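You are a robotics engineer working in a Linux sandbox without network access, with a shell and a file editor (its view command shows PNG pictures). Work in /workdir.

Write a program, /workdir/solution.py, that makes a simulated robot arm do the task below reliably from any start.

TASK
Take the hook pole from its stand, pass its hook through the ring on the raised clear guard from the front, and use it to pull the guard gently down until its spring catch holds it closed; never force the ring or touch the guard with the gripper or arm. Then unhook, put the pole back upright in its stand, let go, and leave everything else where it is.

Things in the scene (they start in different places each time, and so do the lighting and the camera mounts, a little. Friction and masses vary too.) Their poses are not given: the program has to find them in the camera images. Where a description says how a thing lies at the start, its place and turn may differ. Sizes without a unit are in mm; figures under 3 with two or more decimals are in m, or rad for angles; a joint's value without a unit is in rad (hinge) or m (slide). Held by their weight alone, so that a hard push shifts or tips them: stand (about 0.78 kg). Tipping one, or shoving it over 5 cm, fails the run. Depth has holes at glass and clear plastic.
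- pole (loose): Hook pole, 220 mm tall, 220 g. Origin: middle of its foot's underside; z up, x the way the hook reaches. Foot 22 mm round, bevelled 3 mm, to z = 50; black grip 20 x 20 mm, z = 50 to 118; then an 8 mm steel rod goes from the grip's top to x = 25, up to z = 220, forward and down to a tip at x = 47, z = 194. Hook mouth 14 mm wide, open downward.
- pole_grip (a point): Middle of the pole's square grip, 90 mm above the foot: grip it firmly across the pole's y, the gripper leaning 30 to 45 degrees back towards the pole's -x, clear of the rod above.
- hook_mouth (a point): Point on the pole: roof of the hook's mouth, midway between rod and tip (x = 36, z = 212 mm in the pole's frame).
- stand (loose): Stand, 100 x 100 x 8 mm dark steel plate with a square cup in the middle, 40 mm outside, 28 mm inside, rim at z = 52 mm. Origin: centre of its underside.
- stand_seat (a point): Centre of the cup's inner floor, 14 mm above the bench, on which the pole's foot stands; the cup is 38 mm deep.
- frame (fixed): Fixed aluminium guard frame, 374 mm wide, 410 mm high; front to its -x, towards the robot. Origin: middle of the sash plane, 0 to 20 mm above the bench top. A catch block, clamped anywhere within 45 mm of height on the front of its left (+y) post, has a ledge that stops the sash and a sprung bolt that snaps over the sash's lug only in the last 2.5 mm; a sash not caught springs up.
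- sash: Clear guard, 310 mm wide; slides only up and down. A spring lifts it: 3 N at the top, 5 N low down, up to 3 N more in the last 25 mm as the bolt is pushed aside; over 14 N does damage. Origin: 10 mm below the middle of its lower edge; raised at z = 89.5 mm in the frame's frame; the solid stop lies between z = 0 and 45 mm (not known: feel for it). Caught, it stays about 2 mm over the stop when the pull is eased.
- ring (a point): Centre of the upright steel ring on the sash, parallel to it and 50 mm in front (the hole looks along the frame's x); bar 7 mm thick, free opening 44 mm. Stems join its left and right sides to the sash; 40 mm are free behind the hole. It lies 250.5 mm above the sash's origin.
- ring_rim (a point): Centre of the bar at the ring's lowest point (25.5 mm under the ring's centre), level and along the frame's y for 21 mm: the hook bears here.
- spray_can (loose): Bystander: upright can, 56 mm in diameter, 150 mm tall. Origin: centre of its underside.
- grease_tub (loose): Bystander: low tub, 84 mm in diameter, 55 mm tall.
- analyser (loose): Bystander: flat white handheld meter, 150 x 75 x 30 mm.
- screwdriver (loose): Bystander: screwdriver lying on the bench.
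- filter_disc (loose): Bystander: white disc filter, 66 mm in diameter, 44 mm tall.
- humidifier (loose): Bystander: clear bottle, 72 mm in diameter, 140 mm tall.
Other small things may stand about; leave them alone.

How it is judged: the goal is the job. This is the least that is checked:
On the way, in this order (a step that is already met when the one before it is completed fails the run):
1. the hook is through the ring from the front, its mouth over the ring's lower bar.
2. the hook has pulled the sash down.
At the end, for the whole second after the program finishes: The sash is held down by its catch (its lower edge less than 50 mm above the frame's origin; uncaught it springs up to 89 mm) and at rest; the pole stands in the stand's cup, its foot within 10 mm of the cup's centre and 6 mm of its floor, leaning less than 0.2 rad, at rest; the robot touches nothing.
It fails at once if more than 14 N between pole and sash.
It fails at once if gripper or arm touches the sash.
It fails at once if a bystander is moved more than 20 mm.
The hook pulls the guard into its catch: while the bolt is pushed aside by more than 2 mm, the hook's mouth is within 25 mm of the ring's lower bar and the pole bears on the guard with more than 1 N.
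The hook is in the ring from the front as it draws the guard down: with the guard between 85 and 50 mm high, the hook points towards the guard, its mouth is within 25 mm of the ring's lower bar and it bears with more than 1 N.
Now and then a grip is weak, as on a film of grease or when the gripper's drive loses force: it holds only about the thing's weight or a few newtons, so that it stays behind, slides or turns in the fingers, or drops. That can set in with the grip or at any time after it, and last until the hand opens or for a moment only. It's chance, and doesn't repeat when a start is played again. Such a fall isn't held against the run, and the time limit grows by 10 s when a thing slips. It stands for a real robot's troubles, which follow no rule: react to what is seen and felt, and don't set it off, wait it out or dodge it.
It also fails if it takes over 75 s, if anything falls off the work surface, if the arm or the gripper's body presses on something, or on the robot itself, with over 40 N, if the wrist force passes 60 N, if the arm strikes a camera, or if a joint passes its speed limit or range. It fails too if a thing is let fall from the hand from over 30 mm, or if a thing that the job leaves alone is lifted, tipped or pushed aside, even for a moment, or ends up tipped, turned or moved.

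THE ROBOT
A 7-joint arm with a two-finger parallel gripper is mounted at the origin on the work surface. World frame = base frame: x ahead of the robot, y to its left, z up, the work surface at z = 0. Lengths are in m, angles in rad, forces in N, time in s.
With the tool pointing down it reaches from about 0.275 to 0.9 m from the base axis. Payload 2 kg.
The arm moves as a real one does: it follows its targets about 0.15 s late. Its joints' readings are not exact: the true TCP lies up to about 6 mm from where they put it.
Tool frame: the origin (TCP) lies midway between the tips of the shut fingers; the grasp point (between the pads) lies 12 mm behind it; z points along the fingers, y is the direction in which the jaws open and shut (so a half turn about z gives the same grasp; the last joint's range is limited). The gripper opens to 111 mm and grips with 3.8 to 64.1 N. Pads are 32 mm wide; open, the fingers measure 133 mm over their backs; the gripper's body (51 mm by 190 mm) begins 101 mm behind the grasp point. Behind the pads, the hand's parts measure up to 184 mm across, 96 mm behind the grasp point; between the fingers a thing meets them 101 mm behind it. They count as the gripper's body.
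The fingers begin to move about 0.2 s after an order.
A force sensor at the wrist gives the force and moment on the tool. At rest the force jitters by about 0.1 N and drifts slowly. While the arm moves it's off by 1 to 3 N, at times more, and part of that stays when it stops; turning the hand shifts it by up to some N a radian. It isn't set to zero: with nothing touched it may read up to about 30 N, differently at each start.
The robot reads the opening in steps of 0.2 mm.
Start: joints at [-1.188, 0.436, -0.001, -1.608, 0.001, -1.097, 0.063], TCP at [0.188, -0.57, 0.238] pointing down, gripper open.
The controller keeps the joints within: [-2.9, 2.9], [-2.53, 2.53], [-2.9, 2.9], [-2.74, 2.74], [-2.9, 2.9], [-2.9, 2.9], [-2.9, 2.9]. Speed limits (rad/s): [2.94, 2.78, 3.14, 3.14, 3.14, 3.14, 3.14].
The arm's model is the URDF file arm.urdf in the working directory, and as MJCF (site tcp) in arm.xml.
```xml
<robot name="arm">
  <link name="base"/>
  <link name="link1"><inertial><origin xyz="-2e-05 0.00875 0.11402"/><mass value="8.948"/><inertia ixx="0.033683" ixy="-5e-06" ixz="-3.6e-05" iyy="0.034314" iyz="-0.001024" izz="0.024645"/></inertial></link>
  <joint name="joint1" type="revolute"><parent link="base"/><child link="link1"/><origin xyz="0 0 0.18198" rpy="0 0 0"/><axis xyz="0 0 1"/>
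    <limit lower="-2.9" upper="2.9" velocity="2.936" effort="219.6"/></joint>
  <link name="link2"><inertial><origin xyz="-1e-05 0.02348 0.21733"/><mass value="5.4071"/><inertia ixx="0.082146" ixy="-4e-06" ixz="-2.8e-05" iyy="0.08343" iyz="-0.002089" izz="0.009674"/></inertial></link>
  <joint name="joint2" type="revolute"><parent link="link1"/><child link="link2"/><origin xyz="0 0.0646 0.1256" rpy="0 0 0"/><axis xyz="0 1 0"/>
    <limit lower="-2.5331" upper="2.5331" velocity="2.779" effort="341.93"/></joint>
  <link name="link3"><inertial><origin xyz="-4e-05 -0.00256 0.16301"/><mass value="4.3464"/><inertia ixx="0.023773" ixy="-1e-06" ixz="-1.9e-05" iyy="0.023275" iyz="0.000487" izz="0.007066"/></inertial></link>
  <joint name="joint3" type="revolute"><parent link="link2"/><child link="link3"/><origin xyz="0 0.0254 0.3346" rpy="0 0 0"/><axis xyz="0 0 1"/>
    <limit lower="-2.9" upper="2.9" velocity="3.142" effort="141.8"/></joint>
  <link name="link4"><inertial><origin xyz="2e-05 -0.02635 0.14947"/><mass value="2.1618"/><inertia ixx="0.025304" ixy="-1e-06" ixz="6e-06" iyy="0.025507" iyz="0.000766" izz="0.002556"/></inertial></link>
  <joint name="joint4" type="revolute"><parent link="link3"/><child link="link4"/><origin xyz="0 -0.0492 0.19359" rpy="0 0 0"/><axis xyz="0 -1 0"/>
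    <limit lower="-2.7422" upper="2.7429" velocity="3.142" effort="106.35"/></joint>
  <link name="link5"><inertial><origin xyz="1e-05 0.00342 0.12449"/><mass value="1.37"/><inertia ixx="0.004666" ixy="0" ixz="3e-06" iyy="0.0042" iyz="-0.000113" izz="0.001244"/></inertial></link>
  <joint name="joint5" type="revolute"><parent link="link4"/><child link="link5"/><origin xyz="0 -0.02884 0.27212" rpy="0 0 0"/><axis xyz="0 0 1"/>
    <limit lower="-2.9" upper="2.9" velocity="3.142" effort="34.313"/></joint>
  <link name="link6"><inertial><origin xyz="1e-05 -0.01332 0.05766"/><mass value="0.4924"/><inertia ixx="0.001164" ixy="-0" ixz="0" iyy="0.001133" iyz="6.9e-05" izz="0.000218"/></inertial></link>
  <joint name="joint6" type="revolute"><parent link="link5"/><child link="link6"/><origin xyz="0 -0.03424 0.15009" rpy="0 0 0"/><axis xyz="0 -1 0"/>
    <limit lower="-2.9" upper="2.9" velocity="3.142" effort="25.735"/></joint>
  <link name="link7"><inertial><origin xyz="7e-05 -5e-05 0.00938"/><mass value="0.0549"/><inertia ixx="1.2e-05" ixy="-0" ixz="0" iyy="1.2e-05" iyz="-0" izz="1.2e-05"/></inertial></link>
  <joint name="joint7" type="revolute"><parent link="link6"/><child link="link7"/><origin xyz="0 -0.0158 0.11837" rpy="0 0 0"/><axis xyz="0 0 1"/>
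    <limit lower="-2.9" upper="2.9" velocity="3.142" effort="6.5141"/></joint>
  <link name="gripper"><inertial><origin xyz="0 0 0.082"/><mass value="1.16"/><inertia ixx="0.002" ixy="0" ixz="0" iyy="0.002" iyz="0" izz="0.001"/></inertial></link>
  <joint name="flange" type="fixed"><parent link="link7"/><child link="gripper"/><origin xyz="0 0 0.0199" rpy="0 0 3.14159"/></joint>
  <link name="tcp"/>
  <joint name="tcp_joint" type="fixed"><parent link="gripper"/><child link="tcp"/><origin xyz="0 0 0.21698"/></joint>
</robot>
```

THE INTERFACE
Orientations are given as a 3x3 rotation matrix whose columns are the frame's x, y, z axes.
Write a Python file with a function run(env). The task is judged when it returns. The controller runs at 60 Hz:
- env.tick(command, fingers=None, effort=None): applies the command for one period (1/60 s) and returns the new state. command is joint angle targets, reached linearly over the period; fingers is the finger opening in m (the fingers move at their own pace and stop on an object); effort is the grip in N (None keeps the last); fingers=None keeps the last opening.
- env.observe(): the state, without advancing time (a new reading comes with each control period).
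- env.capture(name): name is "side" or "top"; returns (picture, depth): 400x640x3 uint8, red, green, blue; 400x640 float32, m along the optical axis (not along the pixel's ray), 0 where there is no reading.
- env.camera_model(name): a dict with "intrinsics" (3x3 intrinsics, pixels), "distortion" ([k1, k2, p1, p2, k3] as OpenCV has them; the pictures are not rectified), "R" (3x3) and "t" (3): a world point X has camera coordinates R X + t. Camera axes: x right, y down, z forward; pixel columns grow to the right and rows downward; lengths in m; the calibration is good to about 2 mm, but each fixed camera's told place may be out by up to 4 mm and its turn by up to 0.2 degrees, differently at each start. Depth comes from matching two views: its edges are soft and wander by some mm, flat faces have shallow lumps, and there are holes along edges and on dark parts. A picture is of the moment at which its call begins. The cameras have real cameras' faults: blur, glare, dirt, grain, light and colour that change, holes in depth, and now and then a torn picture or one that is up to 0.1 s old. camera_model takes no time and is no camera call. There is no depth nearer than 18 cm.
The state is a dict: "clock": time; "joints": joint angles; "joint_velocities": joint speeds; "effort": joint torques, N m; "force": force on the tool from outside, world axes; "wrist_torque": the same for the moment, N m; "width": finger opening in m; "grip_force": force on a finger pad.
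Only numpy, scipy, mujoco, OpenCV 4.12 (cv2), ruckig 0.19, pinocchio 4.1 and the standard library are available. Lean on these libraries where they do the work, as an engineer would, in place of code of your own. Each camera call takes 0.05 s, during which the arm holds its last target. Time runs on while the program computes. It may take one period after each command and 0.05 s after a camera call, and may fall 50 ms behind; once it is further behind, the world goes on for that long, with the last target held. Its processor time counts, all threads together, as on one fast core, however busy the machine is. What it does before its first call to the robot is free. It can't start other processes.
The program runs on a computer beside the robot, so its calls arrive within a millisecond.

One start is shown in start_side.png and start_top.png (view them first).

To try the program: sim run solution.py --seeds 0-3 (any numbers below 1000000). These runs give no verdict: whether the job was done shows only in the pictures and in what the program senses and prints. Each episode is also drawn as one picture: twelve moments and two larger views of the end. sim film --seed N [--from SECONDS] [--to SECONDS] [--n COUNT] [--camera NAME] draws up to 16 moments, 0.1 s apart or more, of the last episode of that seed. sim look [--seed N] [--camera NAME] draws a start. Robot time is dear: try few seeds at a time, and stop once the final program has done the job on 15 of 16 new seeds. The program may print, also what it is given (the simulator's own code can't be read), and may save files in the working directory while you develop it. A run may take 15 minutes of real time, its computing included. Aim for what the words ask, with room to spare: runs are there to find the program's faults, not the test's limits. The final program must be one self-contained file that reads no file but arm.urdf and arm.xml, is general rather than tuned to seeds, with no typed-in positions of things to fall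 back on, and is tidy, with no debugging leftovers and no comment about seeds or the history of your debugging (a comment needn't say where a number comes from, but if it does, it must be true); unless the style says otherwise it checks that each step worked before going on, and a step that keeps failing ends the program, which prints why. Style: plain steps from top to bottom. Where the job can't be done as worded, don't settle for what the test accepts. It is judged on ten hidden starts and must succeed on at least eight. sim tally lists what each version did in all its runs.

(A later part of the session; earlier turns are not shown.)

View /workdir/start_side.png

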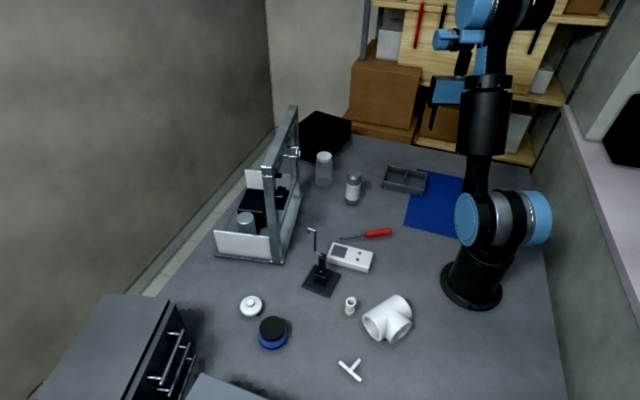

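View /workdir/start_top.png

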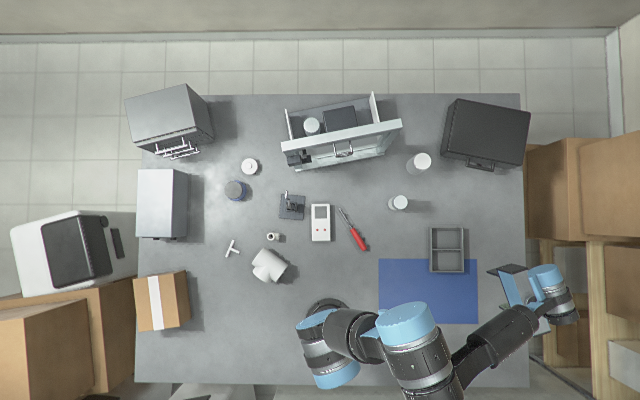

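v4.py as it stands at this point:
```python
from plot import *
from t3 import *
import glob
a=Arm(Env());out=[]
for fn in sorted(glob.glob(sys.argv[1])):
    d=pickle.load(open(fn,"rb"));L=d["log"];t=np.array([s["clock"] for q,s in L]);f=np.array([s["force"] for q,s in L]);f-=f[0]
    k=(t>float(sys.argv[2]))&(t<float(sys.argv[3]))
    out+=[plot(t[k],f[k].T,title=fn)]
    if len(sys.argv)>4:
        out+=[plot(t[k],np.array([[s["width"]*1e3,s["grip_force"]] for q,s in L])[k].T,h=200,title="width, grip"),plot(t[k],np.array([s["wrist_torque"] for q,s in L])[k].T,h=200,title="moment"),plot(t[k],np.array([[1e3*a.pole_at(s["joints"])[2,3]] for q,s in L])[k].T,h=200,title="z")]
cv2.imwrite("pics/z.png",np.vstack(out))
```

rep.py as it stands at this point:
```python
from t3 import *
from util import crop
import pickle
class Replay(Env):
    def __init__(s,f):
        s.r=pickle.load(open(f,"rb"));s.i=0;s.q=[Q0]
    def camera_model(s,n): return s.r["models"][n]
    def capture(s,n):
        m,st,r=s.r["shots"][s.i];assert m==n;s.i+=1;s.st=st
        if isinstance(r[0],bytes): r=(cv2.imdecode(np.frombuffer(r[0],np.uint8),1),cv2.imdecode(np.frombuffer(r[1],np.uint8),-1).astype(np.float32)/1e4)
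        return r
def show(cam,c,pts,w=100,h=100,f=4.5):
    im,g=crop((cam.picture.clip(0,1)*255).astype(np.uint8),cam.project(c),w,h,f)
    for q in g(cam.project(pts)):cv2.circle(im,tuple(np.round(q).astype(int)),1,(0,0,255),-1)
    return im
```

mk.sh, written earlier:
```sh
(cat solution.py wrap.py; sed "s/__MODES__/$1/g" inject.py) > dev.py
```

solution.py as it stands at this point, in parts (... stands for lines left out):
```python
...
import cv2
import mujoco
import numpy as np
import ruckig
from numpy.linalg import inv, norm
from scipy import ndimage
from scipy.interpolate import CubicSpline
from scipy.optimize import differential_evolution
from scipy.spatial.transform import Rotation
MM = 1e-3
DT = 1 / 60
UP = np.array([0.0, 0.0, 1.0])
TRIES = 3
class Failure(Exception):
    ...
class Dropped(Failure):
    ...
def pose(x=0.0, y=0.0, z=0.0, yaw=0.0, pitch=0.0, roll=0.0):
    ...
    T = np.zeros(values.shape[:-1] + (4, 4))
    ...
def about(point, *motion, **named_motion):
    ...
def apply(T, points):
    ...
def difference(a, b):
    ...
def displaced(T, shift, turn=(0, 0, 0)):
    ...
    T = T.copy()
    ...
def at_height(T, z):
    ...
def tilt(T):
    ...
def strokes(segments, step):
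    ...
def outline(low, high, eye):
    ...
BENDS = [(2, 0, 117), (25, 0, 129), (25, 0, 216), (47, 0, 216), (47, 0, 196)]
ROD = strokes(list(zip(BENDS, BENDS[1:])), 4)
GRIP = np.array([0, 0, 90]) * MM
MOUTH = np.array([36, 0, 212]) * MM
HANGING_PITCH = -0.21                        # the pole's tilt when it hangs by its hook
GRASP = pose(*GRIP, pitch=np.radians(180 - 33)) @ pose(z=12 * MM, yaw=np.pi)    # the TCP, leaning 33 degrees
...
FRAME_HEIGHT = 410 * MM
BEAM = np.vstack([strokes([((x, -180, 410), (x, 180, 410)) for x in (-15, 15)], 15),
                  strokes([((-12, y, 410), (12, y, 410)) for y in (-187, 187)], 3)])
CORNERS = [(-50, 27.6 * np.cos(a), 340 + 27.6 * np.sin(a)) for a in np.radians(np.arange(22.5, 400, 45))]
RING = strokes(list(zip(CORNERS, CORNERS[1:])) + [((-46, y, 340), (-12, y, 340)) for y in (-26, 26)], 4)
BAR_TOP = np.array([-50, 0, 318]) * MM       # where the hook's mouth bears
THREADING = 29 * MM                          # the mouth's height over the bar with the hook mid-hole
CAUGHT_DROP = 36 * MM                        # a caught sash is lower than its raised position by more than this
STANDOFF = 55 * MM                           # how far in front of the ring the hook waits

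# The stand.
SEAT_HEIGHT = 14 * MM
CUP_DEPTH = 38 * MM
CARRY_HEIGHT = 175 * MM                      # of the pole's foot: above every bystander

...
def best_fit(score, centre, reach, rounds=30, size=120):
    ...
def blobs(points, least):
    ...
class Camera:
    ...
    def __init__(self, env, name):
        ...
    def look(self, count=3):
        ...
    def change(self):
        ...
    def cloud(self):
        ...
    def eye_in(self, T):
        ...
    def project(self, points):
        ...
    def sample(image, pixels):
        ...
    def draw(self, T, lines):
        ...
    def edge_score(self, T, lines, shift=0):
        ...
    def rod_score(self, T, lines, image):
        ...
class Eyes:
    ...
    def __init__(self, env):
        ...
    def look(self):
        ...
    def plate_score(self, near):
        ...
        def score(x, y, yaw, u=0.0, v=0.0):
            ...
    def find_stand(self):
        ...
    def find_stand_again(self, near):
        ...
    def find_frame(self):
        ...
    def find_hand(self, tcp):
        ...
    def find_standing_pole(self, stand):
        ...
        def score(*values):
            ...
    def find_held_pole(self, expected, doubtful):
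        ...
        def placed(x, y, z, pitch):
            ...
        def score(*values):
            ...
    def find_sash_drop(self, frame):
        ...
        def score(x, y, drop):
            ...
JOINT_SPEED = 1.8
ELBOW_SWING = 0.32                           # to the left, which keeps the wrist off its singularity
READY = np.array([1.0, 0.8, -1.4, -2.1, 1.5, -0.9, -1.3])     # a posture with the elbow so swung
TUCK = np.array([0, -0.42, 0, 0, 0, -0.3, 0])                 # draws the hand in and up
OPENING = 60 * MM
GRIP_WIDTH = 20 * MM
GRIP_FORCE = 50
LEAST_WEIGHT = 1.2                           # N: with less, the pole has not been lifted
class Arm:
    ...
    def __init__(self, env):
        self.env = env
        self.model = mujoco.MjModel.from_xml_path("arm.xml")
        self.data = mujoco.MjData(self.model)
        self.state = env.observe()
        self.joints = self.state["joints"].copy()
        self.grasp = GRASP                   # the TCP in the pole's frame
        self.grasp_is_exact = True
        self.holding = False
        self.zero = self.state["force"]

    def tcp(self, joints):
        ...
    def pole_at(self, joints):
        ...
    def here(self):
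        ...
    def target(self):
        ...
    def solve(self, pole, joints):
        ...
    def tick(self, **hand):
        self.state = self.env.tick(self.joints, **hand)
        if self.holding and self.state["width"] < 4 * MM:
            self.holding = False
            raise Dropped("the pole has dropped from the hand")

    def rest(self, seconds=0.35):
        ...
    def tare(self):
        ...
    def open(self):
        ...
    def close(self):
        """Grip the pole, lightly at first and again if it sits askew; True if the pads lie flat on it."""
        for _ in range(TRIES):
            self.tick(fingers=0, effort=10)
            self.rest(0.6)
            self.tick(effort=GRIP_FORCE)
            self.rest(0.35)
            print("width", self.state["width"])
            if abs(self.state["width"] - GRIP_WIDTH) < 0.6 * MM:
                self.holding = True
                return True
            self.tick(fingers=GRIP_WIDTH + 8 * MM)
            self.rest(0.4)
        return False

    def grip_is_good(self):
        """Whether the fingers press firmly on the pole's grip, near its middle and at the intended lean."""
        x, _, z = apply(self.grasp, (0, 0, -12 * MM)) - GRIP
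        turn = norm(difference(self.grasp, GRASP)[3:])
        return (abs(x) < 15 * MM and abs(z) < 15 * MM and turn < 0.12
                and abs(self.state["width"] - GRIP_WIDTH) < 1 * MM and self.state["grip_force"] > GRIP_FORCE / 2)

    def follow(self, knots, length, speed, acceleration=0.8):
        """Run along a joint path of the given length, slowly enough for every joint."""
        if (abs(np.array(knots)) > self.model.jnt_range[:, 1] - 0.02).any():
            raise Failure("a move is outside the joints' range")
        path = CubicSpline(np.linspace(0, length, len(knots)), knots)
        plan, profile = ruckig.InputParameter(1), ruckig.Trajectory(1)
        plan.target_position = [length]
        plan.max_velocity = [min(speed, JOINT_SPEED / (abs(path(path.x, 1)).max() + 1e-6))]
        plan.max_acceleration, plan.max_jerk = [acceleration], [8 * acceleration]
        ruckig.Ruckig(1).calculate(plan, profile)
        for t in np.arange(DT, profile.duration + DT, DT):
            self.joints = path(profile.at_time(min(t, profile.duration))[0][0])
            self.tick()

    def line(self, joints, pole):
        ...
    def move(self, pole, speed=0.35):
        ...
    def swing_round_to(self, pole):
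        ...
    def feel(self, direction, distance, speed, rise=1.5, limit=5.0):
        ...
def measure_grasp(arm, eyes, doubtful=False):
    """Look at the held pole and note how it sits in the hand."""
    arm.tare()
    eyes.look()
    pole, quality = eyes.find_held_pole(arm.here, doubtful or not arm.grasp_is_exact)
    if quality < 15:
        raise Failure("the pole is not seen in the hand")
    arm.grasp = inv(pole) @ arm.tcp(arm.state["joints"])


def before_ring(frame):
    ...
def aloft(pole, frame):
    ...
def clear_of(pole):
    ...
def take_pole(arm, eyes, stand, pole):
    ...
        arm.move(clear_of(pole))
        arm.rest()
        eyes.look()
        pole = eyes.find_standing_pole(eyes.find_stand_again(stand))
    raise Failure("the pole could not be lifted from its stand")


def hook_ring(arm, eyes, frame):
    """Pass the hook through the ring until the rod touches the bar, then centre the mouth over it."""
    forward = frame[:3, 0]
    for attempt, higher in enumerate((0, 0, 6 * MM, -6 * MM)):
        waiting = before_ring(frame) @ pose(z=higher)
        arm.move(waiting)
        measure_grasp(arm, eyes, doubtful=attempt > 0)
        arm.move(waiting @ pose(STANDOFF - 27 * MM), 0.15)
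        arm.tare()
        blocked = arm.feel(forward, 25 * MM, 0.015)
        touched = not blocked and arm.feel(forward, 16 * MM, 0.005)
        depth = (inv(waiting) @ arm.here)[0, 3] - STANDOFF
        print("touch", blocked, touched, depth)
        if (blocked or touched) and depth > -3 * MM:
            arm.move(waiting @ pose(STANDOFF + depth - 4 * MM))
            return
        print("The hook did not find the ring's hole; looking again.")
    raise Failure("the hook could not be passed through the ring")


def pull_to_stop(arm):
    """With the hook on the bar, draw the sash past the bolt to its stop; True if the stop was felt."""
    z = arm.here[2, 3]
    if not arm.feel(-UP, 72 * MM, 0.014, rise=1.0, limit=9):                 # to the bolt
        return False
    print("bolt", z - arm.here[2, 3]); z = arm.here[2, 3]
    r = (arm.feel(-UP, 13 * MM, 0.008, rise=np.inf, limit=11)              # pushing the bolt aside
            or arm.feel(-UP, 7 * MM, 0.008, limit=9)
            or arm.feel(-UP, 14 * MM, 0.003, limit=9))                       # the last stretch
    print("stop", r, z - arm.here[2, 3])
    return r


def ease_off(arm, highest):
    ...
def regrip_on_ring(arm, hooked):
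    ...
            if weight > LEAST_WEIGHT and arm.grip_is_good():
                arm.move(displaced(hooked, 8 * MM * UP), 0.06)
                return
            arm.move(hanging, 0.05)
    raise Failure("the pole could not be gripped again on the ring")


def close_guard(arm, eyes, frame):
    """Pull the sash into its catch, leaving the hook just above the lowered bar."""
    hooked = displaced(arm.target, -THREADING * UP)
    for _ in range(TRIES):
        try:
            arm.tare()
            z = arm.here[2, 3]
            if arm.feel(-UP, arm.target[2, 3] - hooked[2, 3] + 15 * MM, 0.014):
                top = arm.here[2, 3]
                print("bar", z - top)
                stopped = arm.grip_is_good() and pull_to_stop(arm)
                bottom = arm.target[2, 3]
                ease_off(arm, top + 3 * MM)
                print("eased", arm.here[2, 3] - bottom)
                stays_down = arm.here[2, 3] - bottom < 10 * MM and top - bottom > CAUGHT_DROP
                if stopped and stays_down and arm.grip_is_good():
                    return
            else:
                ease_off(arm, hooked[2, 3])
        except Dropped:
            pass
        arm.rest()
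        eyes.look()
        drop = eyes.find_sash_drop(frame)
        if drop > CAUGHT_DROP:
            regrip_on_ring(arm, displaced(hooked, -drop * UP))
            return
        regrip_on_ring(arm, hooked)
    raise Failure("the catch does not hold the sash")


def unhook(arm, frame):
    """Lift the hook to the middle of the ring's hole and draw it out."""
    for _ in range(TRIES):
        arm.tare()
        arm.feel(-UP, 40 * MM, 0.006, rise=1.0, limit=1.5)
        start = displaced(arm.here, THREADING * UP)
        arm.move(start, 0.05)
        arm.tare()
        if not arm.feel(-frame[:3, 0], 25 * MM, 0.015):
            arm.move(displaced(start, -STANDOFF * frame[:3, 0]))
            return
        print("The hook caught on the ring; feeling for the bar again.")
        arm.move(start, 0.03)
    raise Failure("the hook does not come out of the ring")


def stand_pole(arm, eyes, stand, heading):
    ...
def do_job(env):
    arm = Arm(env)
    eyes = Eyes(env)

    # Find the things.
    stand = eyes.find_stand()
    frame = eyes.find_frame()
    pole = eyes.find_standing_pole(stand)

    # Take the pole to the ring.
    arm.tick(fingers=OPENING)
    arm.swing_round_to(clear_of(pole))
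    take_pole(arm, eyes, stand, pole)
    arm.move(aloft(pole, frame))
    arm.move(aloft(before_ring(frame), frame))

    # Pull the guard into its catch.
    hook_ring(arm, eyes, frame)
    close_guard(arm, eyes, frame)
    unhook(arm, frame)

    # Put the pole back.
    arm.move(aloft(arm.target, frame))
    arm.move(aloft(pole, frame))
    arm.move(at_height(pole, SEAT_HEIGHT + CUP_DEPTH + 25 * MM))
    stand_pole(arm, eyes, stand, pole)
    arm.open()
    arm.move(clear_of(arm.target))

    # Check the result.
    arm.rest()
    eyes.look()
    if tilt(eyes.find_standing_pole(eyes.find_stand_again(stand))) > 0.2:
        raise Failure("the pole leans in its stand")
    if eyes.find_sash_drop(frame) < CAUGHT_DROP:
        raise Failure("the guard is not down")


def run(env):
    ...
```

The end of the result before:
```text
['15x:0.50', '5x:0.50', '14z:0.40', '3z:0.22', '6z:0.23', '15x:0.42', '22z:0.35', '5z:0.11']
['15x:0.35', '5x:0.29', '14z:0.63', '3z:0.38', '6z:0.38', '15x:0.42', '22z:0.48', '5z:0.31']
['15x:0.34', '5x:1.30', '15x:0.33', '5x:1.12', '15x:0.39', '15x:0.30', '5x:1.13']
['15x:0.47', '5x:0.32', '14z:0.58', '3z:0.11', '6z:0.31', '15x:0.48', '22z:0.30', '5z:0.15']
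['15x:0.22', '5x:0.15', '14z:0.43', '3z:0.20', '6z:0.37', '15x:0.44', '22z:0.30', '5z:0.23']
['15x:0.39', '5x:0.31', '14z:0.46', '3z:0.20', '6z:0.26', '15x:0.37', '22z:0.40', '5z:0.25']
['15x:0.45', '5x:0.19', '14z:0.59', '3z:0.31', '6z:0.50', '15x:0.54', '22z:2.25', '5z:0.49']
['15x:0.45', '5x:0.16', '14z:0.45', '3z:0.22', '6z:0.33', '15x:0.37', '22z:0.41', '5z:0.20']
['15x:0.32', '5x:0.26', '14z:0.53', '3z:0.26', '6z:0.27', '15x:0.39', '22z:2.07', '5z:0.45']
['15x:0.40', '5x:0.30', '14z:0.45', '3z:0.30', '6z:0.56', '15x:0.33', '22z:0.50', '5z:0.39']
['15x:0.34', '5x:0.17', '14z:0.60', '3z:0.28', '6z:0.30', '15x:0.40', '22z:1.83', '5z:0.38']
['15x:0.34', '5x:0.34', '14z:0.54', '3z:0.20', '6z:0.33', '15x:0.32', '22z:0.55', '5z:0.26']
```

```bash
cd /workdir; python3 - <<'E'
s=open("solution.py").read()
def rep(a,b):
    global s
    assert a in s,a
    s=s.replace(a,b)
def between(a,b,new):
    global s
    i=s.index(a);j=s.index(b,i);s=s[:i]+new+s[j:]
between("def hook_ring","def pull_to_stop",'''def lower_onto_bar(arm, hooked):
    """Lower the hook until the ring's bar bears on it; True if that is at about the height of hooked."""
    arm.tare()
    met = arm.feel(-UP, arm.target[2, 3] - hooked[2, 3] + 15 * MM, 0.014)
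    print("bar", met, arm.here[2, 3] - hooked[2, 3])
    return met and arm.here[2, 3] - hooked[2, 3] < 12 * MM


def hook_ring(arm, eyes, frame):
    """Pass the hook through the ring and set its mouth on the bar; returns the pole's pose there."""
    forward = frame[:3, 0]
    for attempt, higher in enumerate((0, 0, -5 * MM, 5 * MM)):
        waiting = before_ring(frame) @ pose(z=higher)
        arm.move(waiting)
        measure_grasp(arm, eyes, doubtful=attempt > 0)
        arm.move(waiting @ pose(STANDOFF - 27 * MM), 0.15)
        arm.tare()

        # Go in until the rod touches the bar. A pole that turns in the fingers is placed by sight alone.
        touched = (arm.feel(forward, 25 * MM, 0.015, rise=1.0)
                   or arm.feel(forward, (2 if arm.slipped else 13) * MM, 0.005, rise=0.8))
        depth = (inv(waiting) @ arm.here)[0, 3] - STANDOFF
        print("touch", touched, depth)
        if depth > -5 * MM and (touched or arm.slipped):
            threaded = waiting @ pose(STANDOFF + (depth - MOUTH_PLAY if touched else 0))
            arm.move(threaded)
            if lower_onto_bar(arm, threaded @ pose(z=-THREADING - higher)):
                return arm.here
            arm.move(threaded, 0.05)
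        print("The hook did not come to rest on the ring's bar; looking again.")
    raise Failure("the hook could not be passed through the ring")


''')
rep("STANDOFF = 55","MOUTH_PLAY = 3.7 * MM                        # from the rod's touch on the bar back to the middle of the mouth\nSTANDOFF = 55")
rep("rise=1.0, limit=9","rise=1.2, limit=9")
between("def close_guard","def unhook",'''def close_guard(arm, eyes, frame, hooked):
    """Pull the sash into its catch, leaving the hook over the lowered bar."""
    for _ in range(TRIES):
        try:
            stopped = arm.grip_is_good() and pull_to_stop(arm)
            bottom = arm.target[2, 3]
            ease_off(arm, hooked[2, 3] + 3 * MM)
            print("eased", arm.here[2, 3] - bottom)
            stays_down = arm.here[2, 3] - bottom < 10 * MM and hooked[2, 3] - bottom > CAUGHT_DROP
            if stopped and stays_down and arm.grip_is_good():
                return
        except Dropped:
            pass                             # the pole is left hanging on the ring
        arm.rest()
        eyes.look()
        drop = eyes.find_sash_drop(frame)
        if drop > CAUGHT_DROP:
            regrip_on_ring(arm, displaced(hooked, -drop * UP))
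            return
        regrip_on_ring(arm, hooked)
        if not lower_onto_bar(arm, hooked):
            raise Failure("the hook has left the ring")
    raise Failure("the catch does not hold the sash")


''')
rep("    hook_ring(arm, eyes, frame)\n    close_guard(arm, eyes, frame)","    hooked = hook_ring(arm, eyes, frame)\n    close_guard(arm, eyes, frame, hooked)")
between("    def grip_is_good","    def follow",'''    def grip_is_good(self):
        """Whether the fingers press firmly on the pole's square grip, with no slip seen since they closed."""
        return (not self.slipped and abs(self.state["width"] - GRIP_WIDTH) < 1 * MM
                and self.state["grip_force"] > GRIP_FORCE / 2)

''')
rep("self.holding = True\n","self.holding, self.slipped = True, False\n")
rep("        self.holding = False\n        self.zero","        self.holding = False\n        self.slipped = False\n        self.zero")
rep('''    arm.grasp = inv(pole) @ arm.tcp''','''    change = difference(arm.here, pole)
    arm.slipped |= abs(change[2]) > 10 * MM or norm(change[3:]) > 0.06
    arm.grasp = inv(pole) @ arm.tcp''')
rep("(2 if arm.slipped else 13)","(3 if arm.slipped else 13)")
open("solution.py","w").write(s)
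E
mv data/r_* old/
sh mk.sh '["0.0007",("pull_to_stop",3.5,0.0215,0.2),"0.0215",("pull_to_stop",1.0,0.0202,99),"0.0135",("hook_ring",0.1,0.0215,0.05),"0.0146",("unhook",4.5,0.0215,0.05)]'; sim run dev.py --seeds 0-3
```

```text
seed 0: ran (42.48 s, 1.66 s of it while the program computed)
  peaks (forces smoothed over 0.04 s; joint_speed as a share of its limit): {'wrist_N': 4.31, 'joint_speed': 0.62}
  printed:
      1.0 stand [0.4506, 0.401] 2.3083 0.5944 73.6356
      1.1 frame 0.582 -0.0708 -0.0039 -0.0021 -0.1903 85.6088
      1.2 pole [0.0007, -0.0001, 0.1816] 49.7118 [0.0022, 0.0002, 0.1995, -0.0092, 0.0014] 49.868
      5.5 hand [0.0026, 0.0016, 0.0046] 103.0143
      6.7 width 0.0197
      7.6 weight 2.6144 49.9312
     12.5 held 0.0014 0.001 33.7563 [-0.0029, 0.0011, 0.0498, 0.3497] 23.7916
     16.8 touch True 0.0063
     19.5 bar True 0.0017
     22.2 bolt 0.0374
     23.0 INJECT ('pull_to_stop', 3.5, 0.0215, 0.2)
     24.3 ring 0.0509 37.4015
     24.3 The pole has slipped; hanging it on the ring to grip it again.
     27.0 width 0.021
     28.4 width 0.021
     29.8 width 0.021
     32.3 width 0.021
     33.7 width 0.021
     35.1 width 0.021
     37.5 width 0.021
     38.9 width 0.021
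     40.3 width 0.021
     40.8 Stopped: the pole could not be gripped again on the ring.
    log 070453_0.0007
seed 1: ran (60.28 s, 2.32 s of it while the program computed)
  peaks (forces smoothed over 0.04 s; joint_speed as a share of its limit): {'wrist_N': 6.88, 'joint_speed': 0.62}
  printed:
      0.9 stand [0.4191, 0.337] -0.0327 -2.3656 71.9262
      1.0 frame 0.6779 0.1301 -0.0054 -0.0 0.1807 83.1593
      1.1 pole [-0.0002, -0.0004, -0.1127] 49.3947 [-0.0005, 0.0001, -0.0994, 0.0027, 0.0044] 49.4872
      5.4 hand [-0.0014, 0.0082, 0.0026] 94.757
      6.8 width 0.0197
      7.7 weight 2.353 49.9162
     12.3 held 0.003 0.0 39.6162 [0.0026, -0.0004, -0.0022, 0.011] 40.6675
     16.1 touch True 0.004
     18.9 bar True 0.0018
     19.9 INJECT ('pull_to_stop', 1.0, 0.0202, 99)
     27.9 eased 0.0753
     28.6 ring 0.0033 46.5826
     28.6 The pole has slipped; hanging it on the ring to grip it again.
     30.1 INJECT off
     32.3 width 0.0197
     33.0 weight 2.1558
     35.2 bar True -0.0005
     38.3 bolt 0.0435
     43.0 stop True 0.0282
     43.5 eased 0.0057
     51.7 held -0.005 -0.0002 32.6712 [-0.0005, -0.0001, 0.0003, -0.0586] 37.8469
     51.7 stand moved 0.0 -0.0009 -0.0039 65.1822
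     55.5 floor 0.0013 [-0.7052, 0.2253, 2.8188]
     58.2 stand moved -0.0001 0.0 0.0002 70.5004
     58.3 pole [0.0009, 0.0009, -0.1573] 42.335 [0.0004, 0.0039, -0.0525, 0.0032, 0.0321] 43.0345
     58.4 ring 0.0708 44.3722
     58.4 Done: the guard is closed and the pole is back in its stand.
    log 070501_0.0215
seed 2: ran (49.18 s, 2.48 s of it while the program computed)
  peaks (forces smoothed over 0.04 s; joint_speed as a share of its limit): {'wrist_N': 7.92, 'joint_speed': 0.62}
  printed:
      1.0 stand [0.5121, 0.2527] -0.6338 1.5866 67.4104
      1.1 frame 0.6715 -0.0268 0.0155 0.0135 -0.1603 86.5024
      1.2 pole [-0.0012, 0.0007, 0.2309] 48.0007 [-0.0007, 0.003, 0.2846, -0.0083, 0.0193] 48.2568
      5.4 hand [0.0054, 0.0019, -0.0027] 77.8397
      6.6 width 0.0197
      7.5 weight 2.3442 49.9702
     10.4 INJECT ('hook_ring', 0.1, 0.0215, 0.05)
     11.8 held -0.0013 0.0009 30.2478 [-0.0003, 0.0002, -0.0213, 0.0087] 38.0632
     15.0 touch False 0.0003
     17.4 bar True 0.0048
     17.7 eased 0.0016
     18.5 ring -0.0049 46.7835
     18.5 The pole has slipped; hanging it on the ring to grip it again.
     22.4 width 0.0197
     23.1 weight 2.7543
     25.4 bar True -0.0014
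     27.6 bolt 0.0307
     32.1 stop True 0.0281
     32.6 eased 0.0053
     40.5 held -0.0031 0.0027 32.3509 [0.0001, 0.0003, -0.0055, -0.0366] 36.4422
     40.6 stand moved 0.0007 0.0008 0.0321 59.4614
     44.4 floor 0.0004 [-2.9905, 0.9339, 4.7181]
     47.1 stand moved 0.0006 -0.0002 0.0334 67.1063
     47.2 pole [0.0025, 0.0005, 0.2283] 48.8822 [0.0037, 0.0034, 0.3345, -0.0154, 0.028] 49.3223
     47.3 ring 0.0508 49.1318
     47.3 Done: the guard is closed and the pole is back in its stand.
    log 070457_0.0135
seed 3: ran (49.48 s, 3.17 s of it while the program computed)
  peaks (forces smoothed over 0.04 s; joint_speed as a share of its limit): {'wrist_N': 28.6, 'joint_speed': 0.62}
  printed:
      1.0 stand [0.5686, 0.2377] -0.0777 0.5675 72.6263
      1.1 frame 0.66 -0.0378 0.0137 0.0135 0.0334 81.2838
      1.2 pole [0.0001, 0.0004, -0.0427] 49.0645 [-0.0013, 0.0019, -0.0576, 0.0079, 0.0049] 49.3203
      5.4 hand [0.0008, -0.0003, 0.0052] 84.3312
      6.4 width 0.0197
      7.4 weight 2.4306 49.9982
     11.8 held -0.0004 -0.0023 37.8615 [-0.0012, -0.0021, 0.0044, 0.0125] 39.0333
     15.5 touch True 0.0029
     18.3 bar True -0.0001
     20.6 bolt 0.0325
     25.4 stop True 0.0282
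     25.9 eased 0.0058
     30.4 INJECT ('unhook', 4.5, 0.0215, 0.05)
     34.9 held 0.0056 -0.0052 22.9948 [-0.0276, 0.0019, -0.0143, 0.2927] 32.3083
     34.9 stand moved 0.001 -0.0005 -0.0125 64.1116
     36.9 floor 0.0449 [-0.8949, 0.079, 9.3735]
     36.9 The foot did not reach the cup's floor; looking again.
     38.4 held 0.002 0.0011 25.8232 [0.0144, 0.0041, 0.0029, -0.134] 29.4021
     38.5 stand moved 0.012 -0.0011 -0.0108 49.6708
     39.6 floor 0.0507 [-2.3775, 0.0187, 8.1425]
     39.6 The foot did not reach the cup's floor; looking again.
     41.0 held -0.0011 0.0002 30.0625 [0.0161, -0.0042, -0.0112, -0.1377] 34.3976
     41.0 stand moved 0.0119 -0.0015 0.0502 45.0408
     44.6 floor 0.0029 [1.0659, 0.4429, 2.1097]
     47.3 stand moved 0.0119 -0.0028 -0.0031 38.8794
     47.4 pole [0.0027, 0.0027, -2.0342] 28.6577 [-0.0015, -0.0034, -2.3087, -0.1147, -0.0641] 30.7798
     47.5 ring 0.0501 39.7736
     47.5 Done: the guard is closed and the pole is back in its stand.
    log 070457_0.0146
seed 0 drawn, picture: /workdir/pics/film_32_0.png
seed 1 drawn, picture: /workdir/pics/film_32_1.png
seed 2 drawn, picture: /workdir/pics/film_32_2.png
seed 3 drawn, picture: /workdir/pics/film_32_3.png
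4 run
```

```bash
cd /workdir; sim film --seed 0 --from 22.8 --to 28 --n 8 --camera side; python3 v4.py "data/r_*0.0007*" 21 30 w; cat > v6.py <<'E'
from rep import *
import glob,sys
rows=[]
for tag,start in eval(sys.argv[1]):
    env=Replay(glob.glob(f"data/r_*{tag}*")[-1]);a=Arm(env);e=Eyes(env);r=[[],[]];j=0
    while env.i<len(env.r["shots"]):
        e.look();T=a.pole_at(env.st["joints"]);j+=1
        if j>start:
          for k,c in enumerate(e.both): r[k].append(show(c,apply(T,[.02,0,.07]),apply(T,ROD[::2,0]),64,44 if k==0 else 100,6))
    rows.append(np.vstack([np.hstack(x) for x in r]))
cv2.imwrite("pics/z2.png",np.hstack(rows))
E
python3 v6.py '[("0.0007",2),("0.0146",2)]'
```

View /workdir/pics/z.png

View /workdir/pics/z2.png

```text
picture: /workdir/pics/part_0_0.png
```

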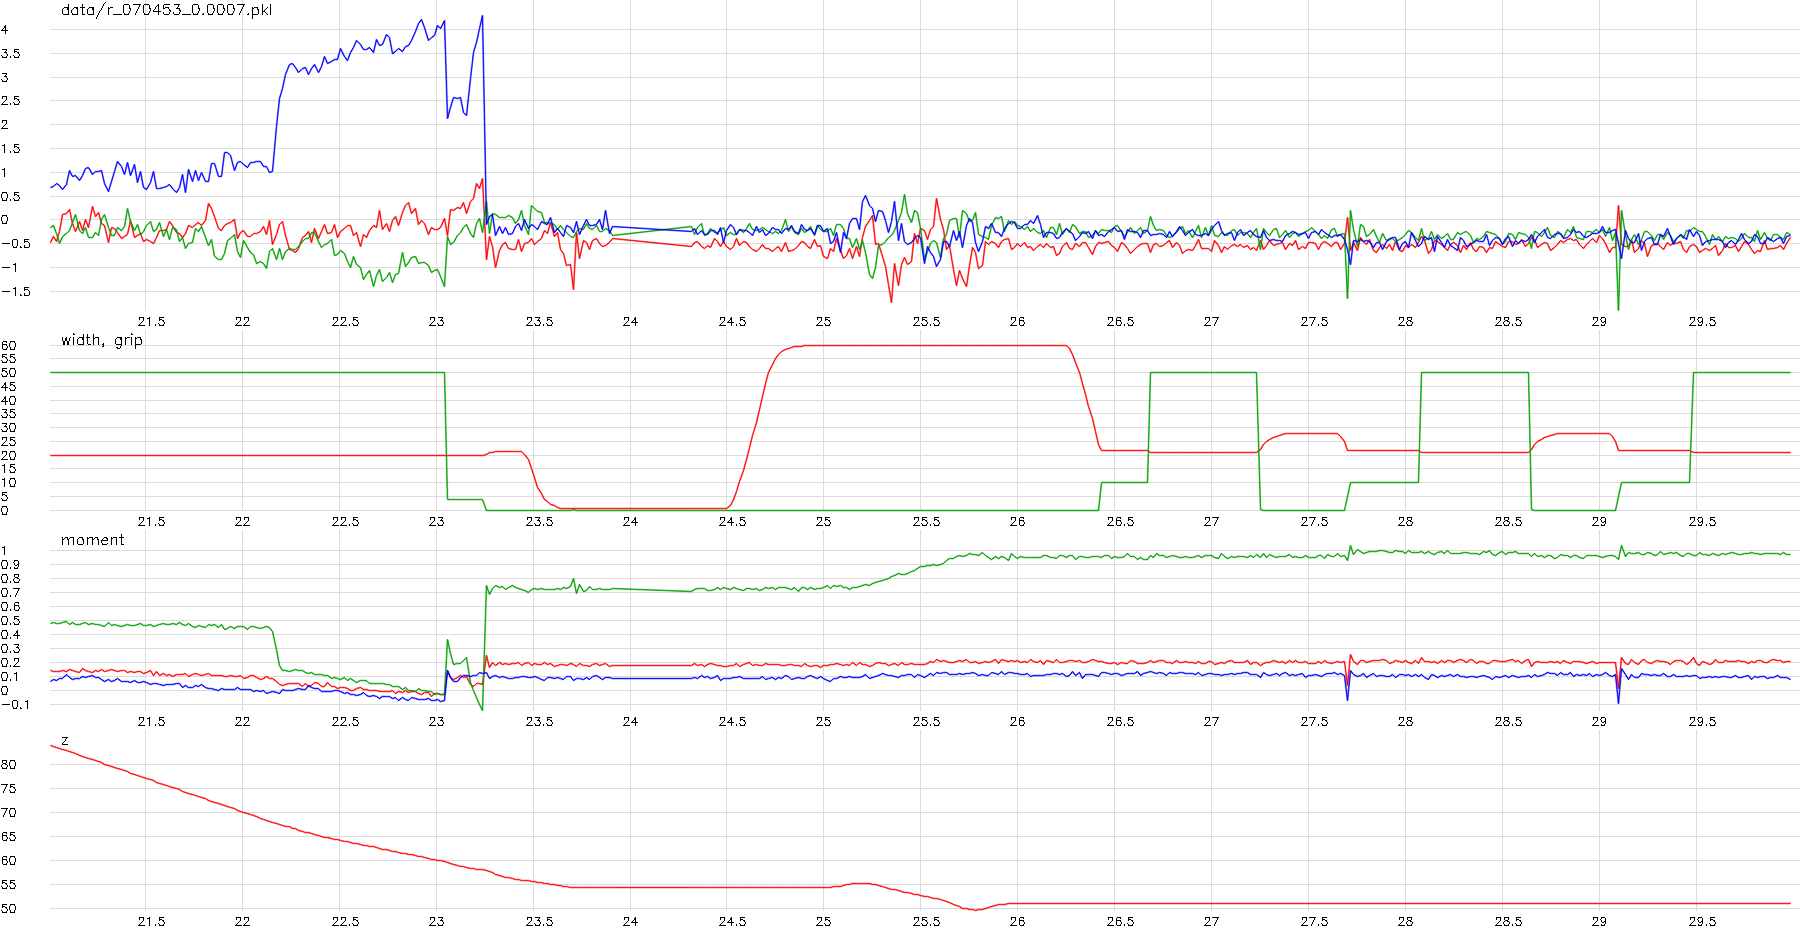

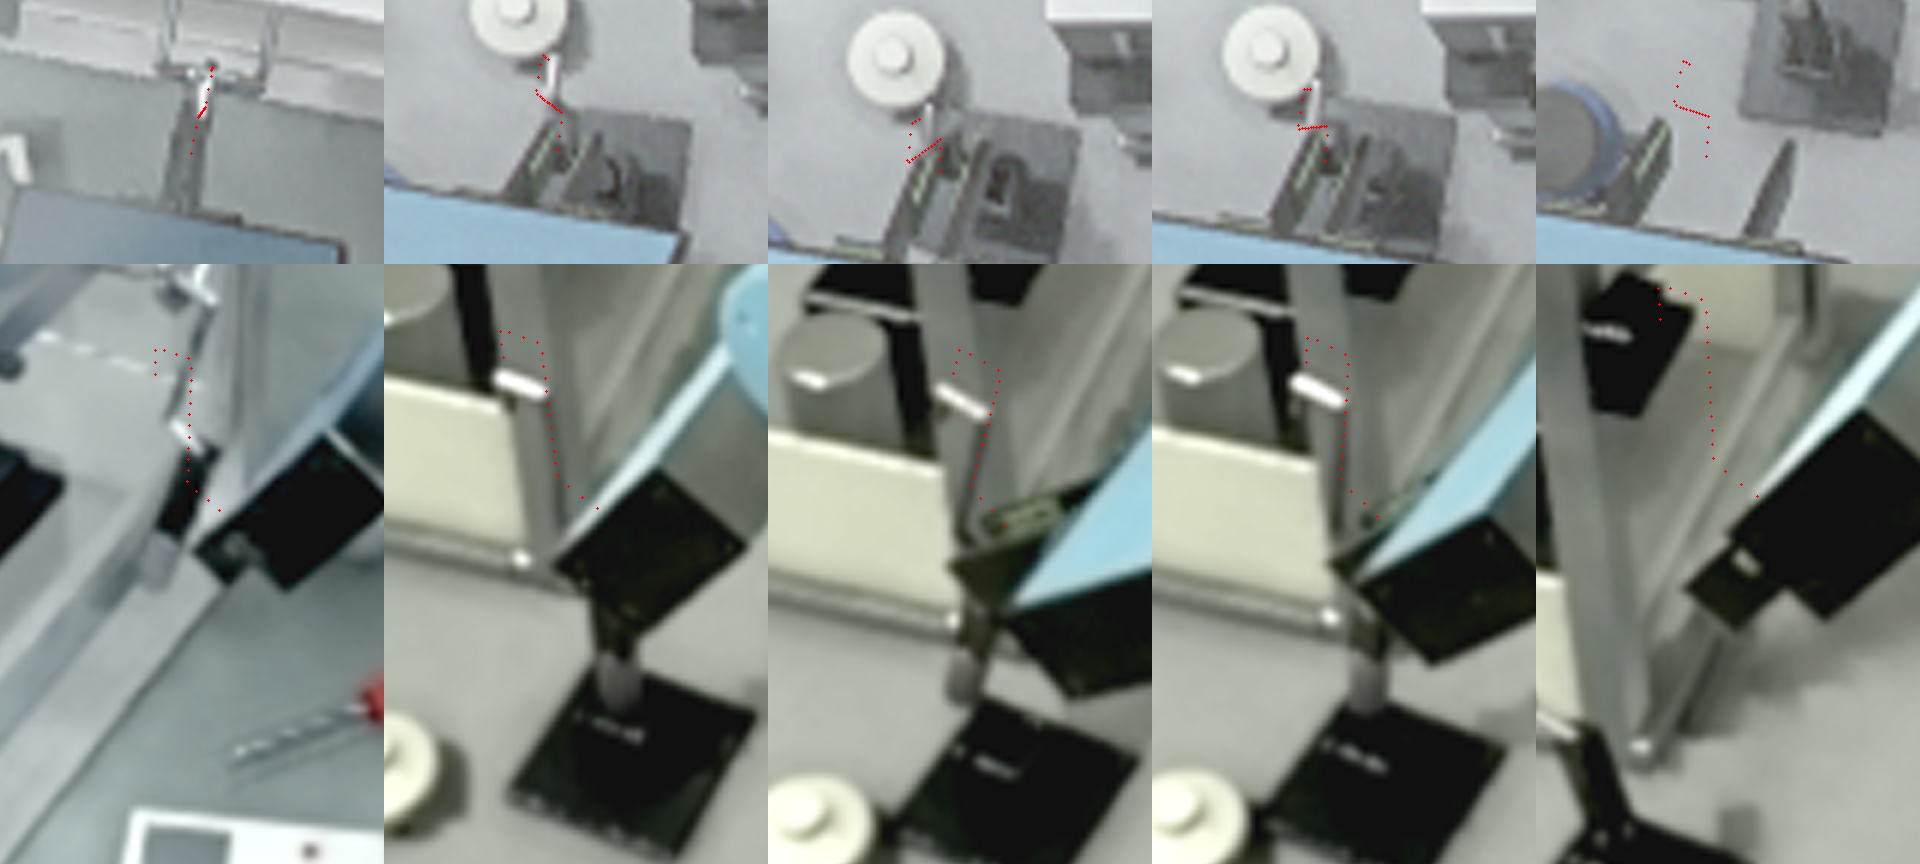

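```bash
cd /workdir; mv data/r_* old/; cat > cases.py <<'E'
from rep import *
import glob,solution,copy
solution.print=lambda *a:None
out=[]
for fn in sorted(glob.glob("old/r_*")):
    env=Replay(fn);a=Arm(env);e=Eyes(env);S=e.find_stand();F=e.find_frame();P=e.find_standing_pole(S);looks=[]
    notes=env.r["notes"]
    while env.i<len(env.r["shots"]):
        i=env.i;env.i+=6;st=env.r["shots"][i+5][1];t=st["clock"]
        nxt=[n for tt,n in notes if tt>=t][:3];looks.append((i,nxt[0][0],t))
    out.append((fn,S,F,P,e.side.shift,looks));print(fn,[l[1] for l in looks])
pickle.dump(out,open("cases.pkl","wb"))
E
python3 cases.py; cat > t10.py <<'E'
from rep import *
import solution
for fn,S,F,P,sh,looks in pickle.load(open("cases.pkl","rb")):
    env=Replay(fn);e=Eyes(env);e.side.shift=sh;o=[]
    for i,kind,t in looks[1:]:
        env.i=i;e.look();r=[]
        g=np.array([(x,0,-d) for d in np.arange(-.006,.092,.002) for x in(-.002,0,.002)]);T=F@pose(*g.T)
        pic=sum(c.rod_score(T,RING,c.picture) for c in e.both);ch=sum(c.rod_score(T,RING,c.change()) for c in e.both);bg=sum(c.rod_score(T,RING,c.background) for c in e.both)
        up=g[:,2]>-.008;dn=g[:,2]<-.038;k=(pic+ch-bg*.5)*dn
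        o.append("%s up%.2f gh%.2f dn%.0f"%(kind[:4],pic[up].max()/bg[up].max(),ch[up].max()/bg[up].max(),-1e3*g[k.argmax(),2]))
    print(fn[6:-4]," | ".join(o))
E
python3 t10.py
```

```text
old/r_065518_0.0121.pkl ['hand', 'held', 'held', 'held', 'stand moved']
old/r_065518_0.0146.pkl ['hand', 'held', 'held', 'held', 'stand moved']
old/r_065519_0.0063.pkl ['hand', 'held', 'held', 'held', 'stand moved']
old/r_065520_0.0135.pkl ['hand', 'held', 'held', 'held', 'stand moved']
old/r_065755_0.0090.pkl ['hand', 'held', 'held', 'held', 'stand moved']
old/r_065755_0.0247.pkl ['hand', 'held', 'held', 'held', 'stand moved']
old/r_065756_0.0112.pkl ['hand', 'held', 'held', 'held', 'stand moved']
old/r_065756_0.0179.pkl ['hand', 'held', 'held', 'held', 'stand moved']
old/r_065850_0.0048.pkl ['hand', 'held', 'held', 'held', 'stand moved']
old/r_065850_0.0149.pkl ['hand', 'held', 'held', 'held', 'stand moved']
old/r_065853_0.0251.pkl ['hand', 'held', 'held', 'held', 'stand moved']
old/r_065901_0.0196.pkl ['hand', 'stand moved', 'hand', 'held', 'held', 'held', 'stand moved']
old/r_070230_0.0146.pkl ['hand', 'held', 'held', 'stand moved']
old/r_070236_0.0007.pkl ['hand', 'held', 'held', 'stand moved']
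old/r_070238_0.0215.pkl ['hand', 'held', 'held', 'held', 'held']
old/r_070239_0.0135.pkl ['hand', 'stand moved', 'hand', 'held', 'held', 'stand moved']
old/r_070453_0.0007.pkl ['hand', 'held', 'ring']
old/r_070457_0.0135.pkl ['hand', 'held', 'ring', 'held', 'stand moved']
old/r_070457_0.0146.pkl ['hand', 'held', 'held', 'held', 'held', 'stand moved']
old/r_070501_0.0215.pkl ['hand', 'held', 'ring', 'held', 'stand moved']
065518_0.0121 held up1.05 gh0.39 dn40 | held up0.61 gh0.89 dn42 | held up0.58 gh0.91 dn42 | stan up0.58 gh0.89 dn42
065518_0.0146 held up1.01 gh0.22 dn40 | held up0.50 gh0.97 dn52 | held up0.52 gh0.94 dn52 | stan up0.52 gh0.96 dn52
065519_0.0063 held up1.01 gh0.15 dn50 | held up0.43 gh0.99 dn62 | held up0.46 gh1.01 dn62 | stan up0.45 gh1.03 dn62
065520_0.0135 held up1.03 gh0.28 dn48 | held up0.53 gh0.98 dn52 | held up0.56 gh1.03 dn52 | stan up0.57 gh1.02 dn52
065755_0.0090 held up1.00 gh0.21 dn48 | held up0.38 gh0.86 dn48 | held up0.43 gh0.86 dn46 | stan up0.44 gh0.86 dn46
065755_0.0247 held up1.15 gh0.47 dn42 | held up0.62 gh0.98 dn58 | held up0.56 gh0.95 dn58 | stan up0.63 gh0.95 dn60
065756_0.0112 held up1.03 gh0.96 dn46 | held up0.47 gh0.94 dn74 | held up0.67 gh1.02 dn74 | stan up0.58 gh0.99 dn74
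065756_0.0179 held up1.01 gh0.44 dn40 | held up0.70 gh1.02 dn54 | held up0.74 gh1.04 dn52 | stan up0.76 gh1.05 dn52
065850_0.0048 held up0.98 gh0.28 dn50 | held up0.55 gh0.90 dn44 | held up0.53 gh0.89 dn44 | stan up0.52 gh0.89 dn44
065850_0.0149 held up0.99 gh0.32 dn40 | held up0.36 gh1.03 dn76 | held up0.36 gh1.02 dn78 | stan up0.36 gh1.03 dn78
065853_0.0251 held up0.94 gh0.86 dn42 | held up0.51 gh0.88 dn62 | held up0.55 gh0.85 dn64 | stan up0.45 gh0.88 dn62
065901_0.0196 stan up1.00 gh0.15 dn44 | hand up1.02 gh0.20 dn50 | held up1.00 gh0.36 dn48 | held up0.53 gh1.02 dn50 | held up0.58 gh0.98 dn48 | stan up0.59 gh0.97 dn48
070230_0.0146 held up1.01 gh0.21 dn40 | held up0.52 gh0.97 dn52 | stan up0.53 gh0.97 dn52
070236_0.0007 held up1.02 gh0.19 dn42 | held up0.64 gh1.09 dn64 | stan up0.62 gh1.07 dn64
070238_0.0215 held up0.97 gh0.27 dn48 | held up0.99 gh0.31 dn44 | held up0.98 gh0.31 dn44 | held up0.98 gh0.40 dn44
070239_0.0135 stan up0.99 gh0.28 dn50 | hand up1.00 gh0.26 dn50 | held up1.02 gh0.28 dn50 | held up0.56 gh1.02 dn52 | stan up0.56 gh1.02 dn52
070453_0.0007 held up1.02 gh0.19 dn42 | ring up0.91 gh0.55 dn48
070457_0.0135 held up1.03 gh0.28 dn50 | ring up0.88 gh0.40 dn42 | held up0.55 gh1.01 dn52 | stan up0.57 gh1.02 dn52
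070457_0.0146 held up1.01 gh0.21 dn40 | held up0.53 gh0.96 dn52 | held up0.55 gh0.97 dn52 | held up0.53 gh0.96 dn52 | stan up0.53 gh0.97 dn52
070501_0.0215 held up0.97 gh0.28 dn46 | ring up1.00 gh0.40 dn50 | held up0.40 gh0.98 dn72 | stan up0.41 gh0.98 dn72
```

```bash
cd /workdir; cat > t10.py <<'E'
from rep import *
import solution
ims=[]
for fn,S,F,P,sh,looks in pickle.load(open("cases.pkl","rb")):
    env=Replay(fn);e=Eyes(env);e.side.shift=sh;o=[]
    for n,(i,kind,t) in enumerate(looks[1:]):
        env.i=i;e.look();r=[]
        for c in e.both:
            px,nr,w=c.draw(F,RING);g=px[None]+np.linspace(-2.5,2.5,6)[:,None,None]*nr[None]
            A,B=[np.diff(c.sample(im,g).mean(-1),2,axis=0).ravel() for im in(c.picture,c.background)]
            r.append(np.corrcoef(A,B)[0,1])
        o.append("%s %.2f %.2f"%(kind[:4],*r))
        if n==0 and("0.0112" in fn or "0.0251" in fn):
            row=[]
            for c in e.both:
                for im in(c.background,c.picture,c.change()*2+.5): row.append(crop((im.clip(0,1)*255).astype(np.uint8),c.project(apply(F,[-.08,0,.3])),110,110,3)[0])
            ims.append(np.hstack(row))
    print(fn[6:-4]," | ".join(o))
cv2.imwrite("pics/z.png",np.vstack(ims))
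E
python3 t10.py
```

View /workdir/pics/z.png

```text
065518_0.0121 held 0.95 0.98 | held 0.33 -0.13 | held 0.30 -0.15 | stan 0.30 -0.17
065518_0.0146 held 0.98 1.00 | held 0.25 -0.01 | held 0.31 -0.01 | stan 0.32 -0.01
065519_0.0063 held 0.99 1.00 | held -0.10 -0.19 | held -0.16 -0.23 | stan -0.18 -0.23
065520_0.0135 held 0.95 1.00 | held 0.25 -0.01 | held 0.26 -0.02 | stan 0.26 -0.01
065755_0.0090 held 1.00 0.99 | held 0.06 0.08 | held 0.03 0.08 | stan 0.03 0.09
065755_0.0247 held 0.96 0.99 | held -0.03 0.23 | held -0.04 0.19 | stan 0.14 0.28
065756_0.0112 held 0.73 0.57 | held 0.02 -0.04 | held -0.13 -0.01 | stan -0.14 -0.08
065756_0.0179 held 0.94 1.00 | held 0.04 0.03 | held -0.04 0.05 | stan -0.04 0.05
065850_0.0048 held 0.98 1.00 | held -0.22 0.31 | held -0.21 0.31 | stan -0.21 0.32
065850_0.0149 held 0.98 1.00 | held -0.05 -0.03 | held -0.10 -0.04 | stan -0.03 -0.00
065853_0.0251 held 0.74 0.61 | held 0.11 -0.08 | held 0.03 -0.04 | stan 0.05 -0.08
065901_0.0196 stan 1.00 1.00 | hand 0.99 1.00 | held 0.96 0.99 | held 0.29 0.18 | held 0.11 0.15 | stan 0.12 0.17
070230_0.0146 held 0.99 1.00 | held 0.31 -0.01 | stan 0.31 -0.02
070236_0.0007 held 0.99 1.00 | held 0.01 0.18 | stan -0.01 0.19
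070238_0.0215 held 0.98 1.00 | held 0.98 1.00 | held 0.98 1.00 | held 0.95 0.99
070239_0.0135 stan 0.98 1.00 | hand 0.98 1.00 | held 0.94 1.00 | held 0.26 -0.01 | stan 0.25 -0.01
070453_0.0007 held 0.99 1.00 | ring 0.68 0.87
070457_0.0135 held 0.94 1.00 | ring 0.94 0.91 | held 0.22 -0.01 | stan 0.25 -0.02
070457_0.0146 held 0.99 1.00 | held 0.31 -0.02 | held 0.30 -0.01 | held 0.31 -0.02 | stan 0.31 -0.03
070501_0.0215 held 0.98 1.00 | ring 0.86 0.96 | held -0.07 -0.14 | stan -0.06 -0.14
```

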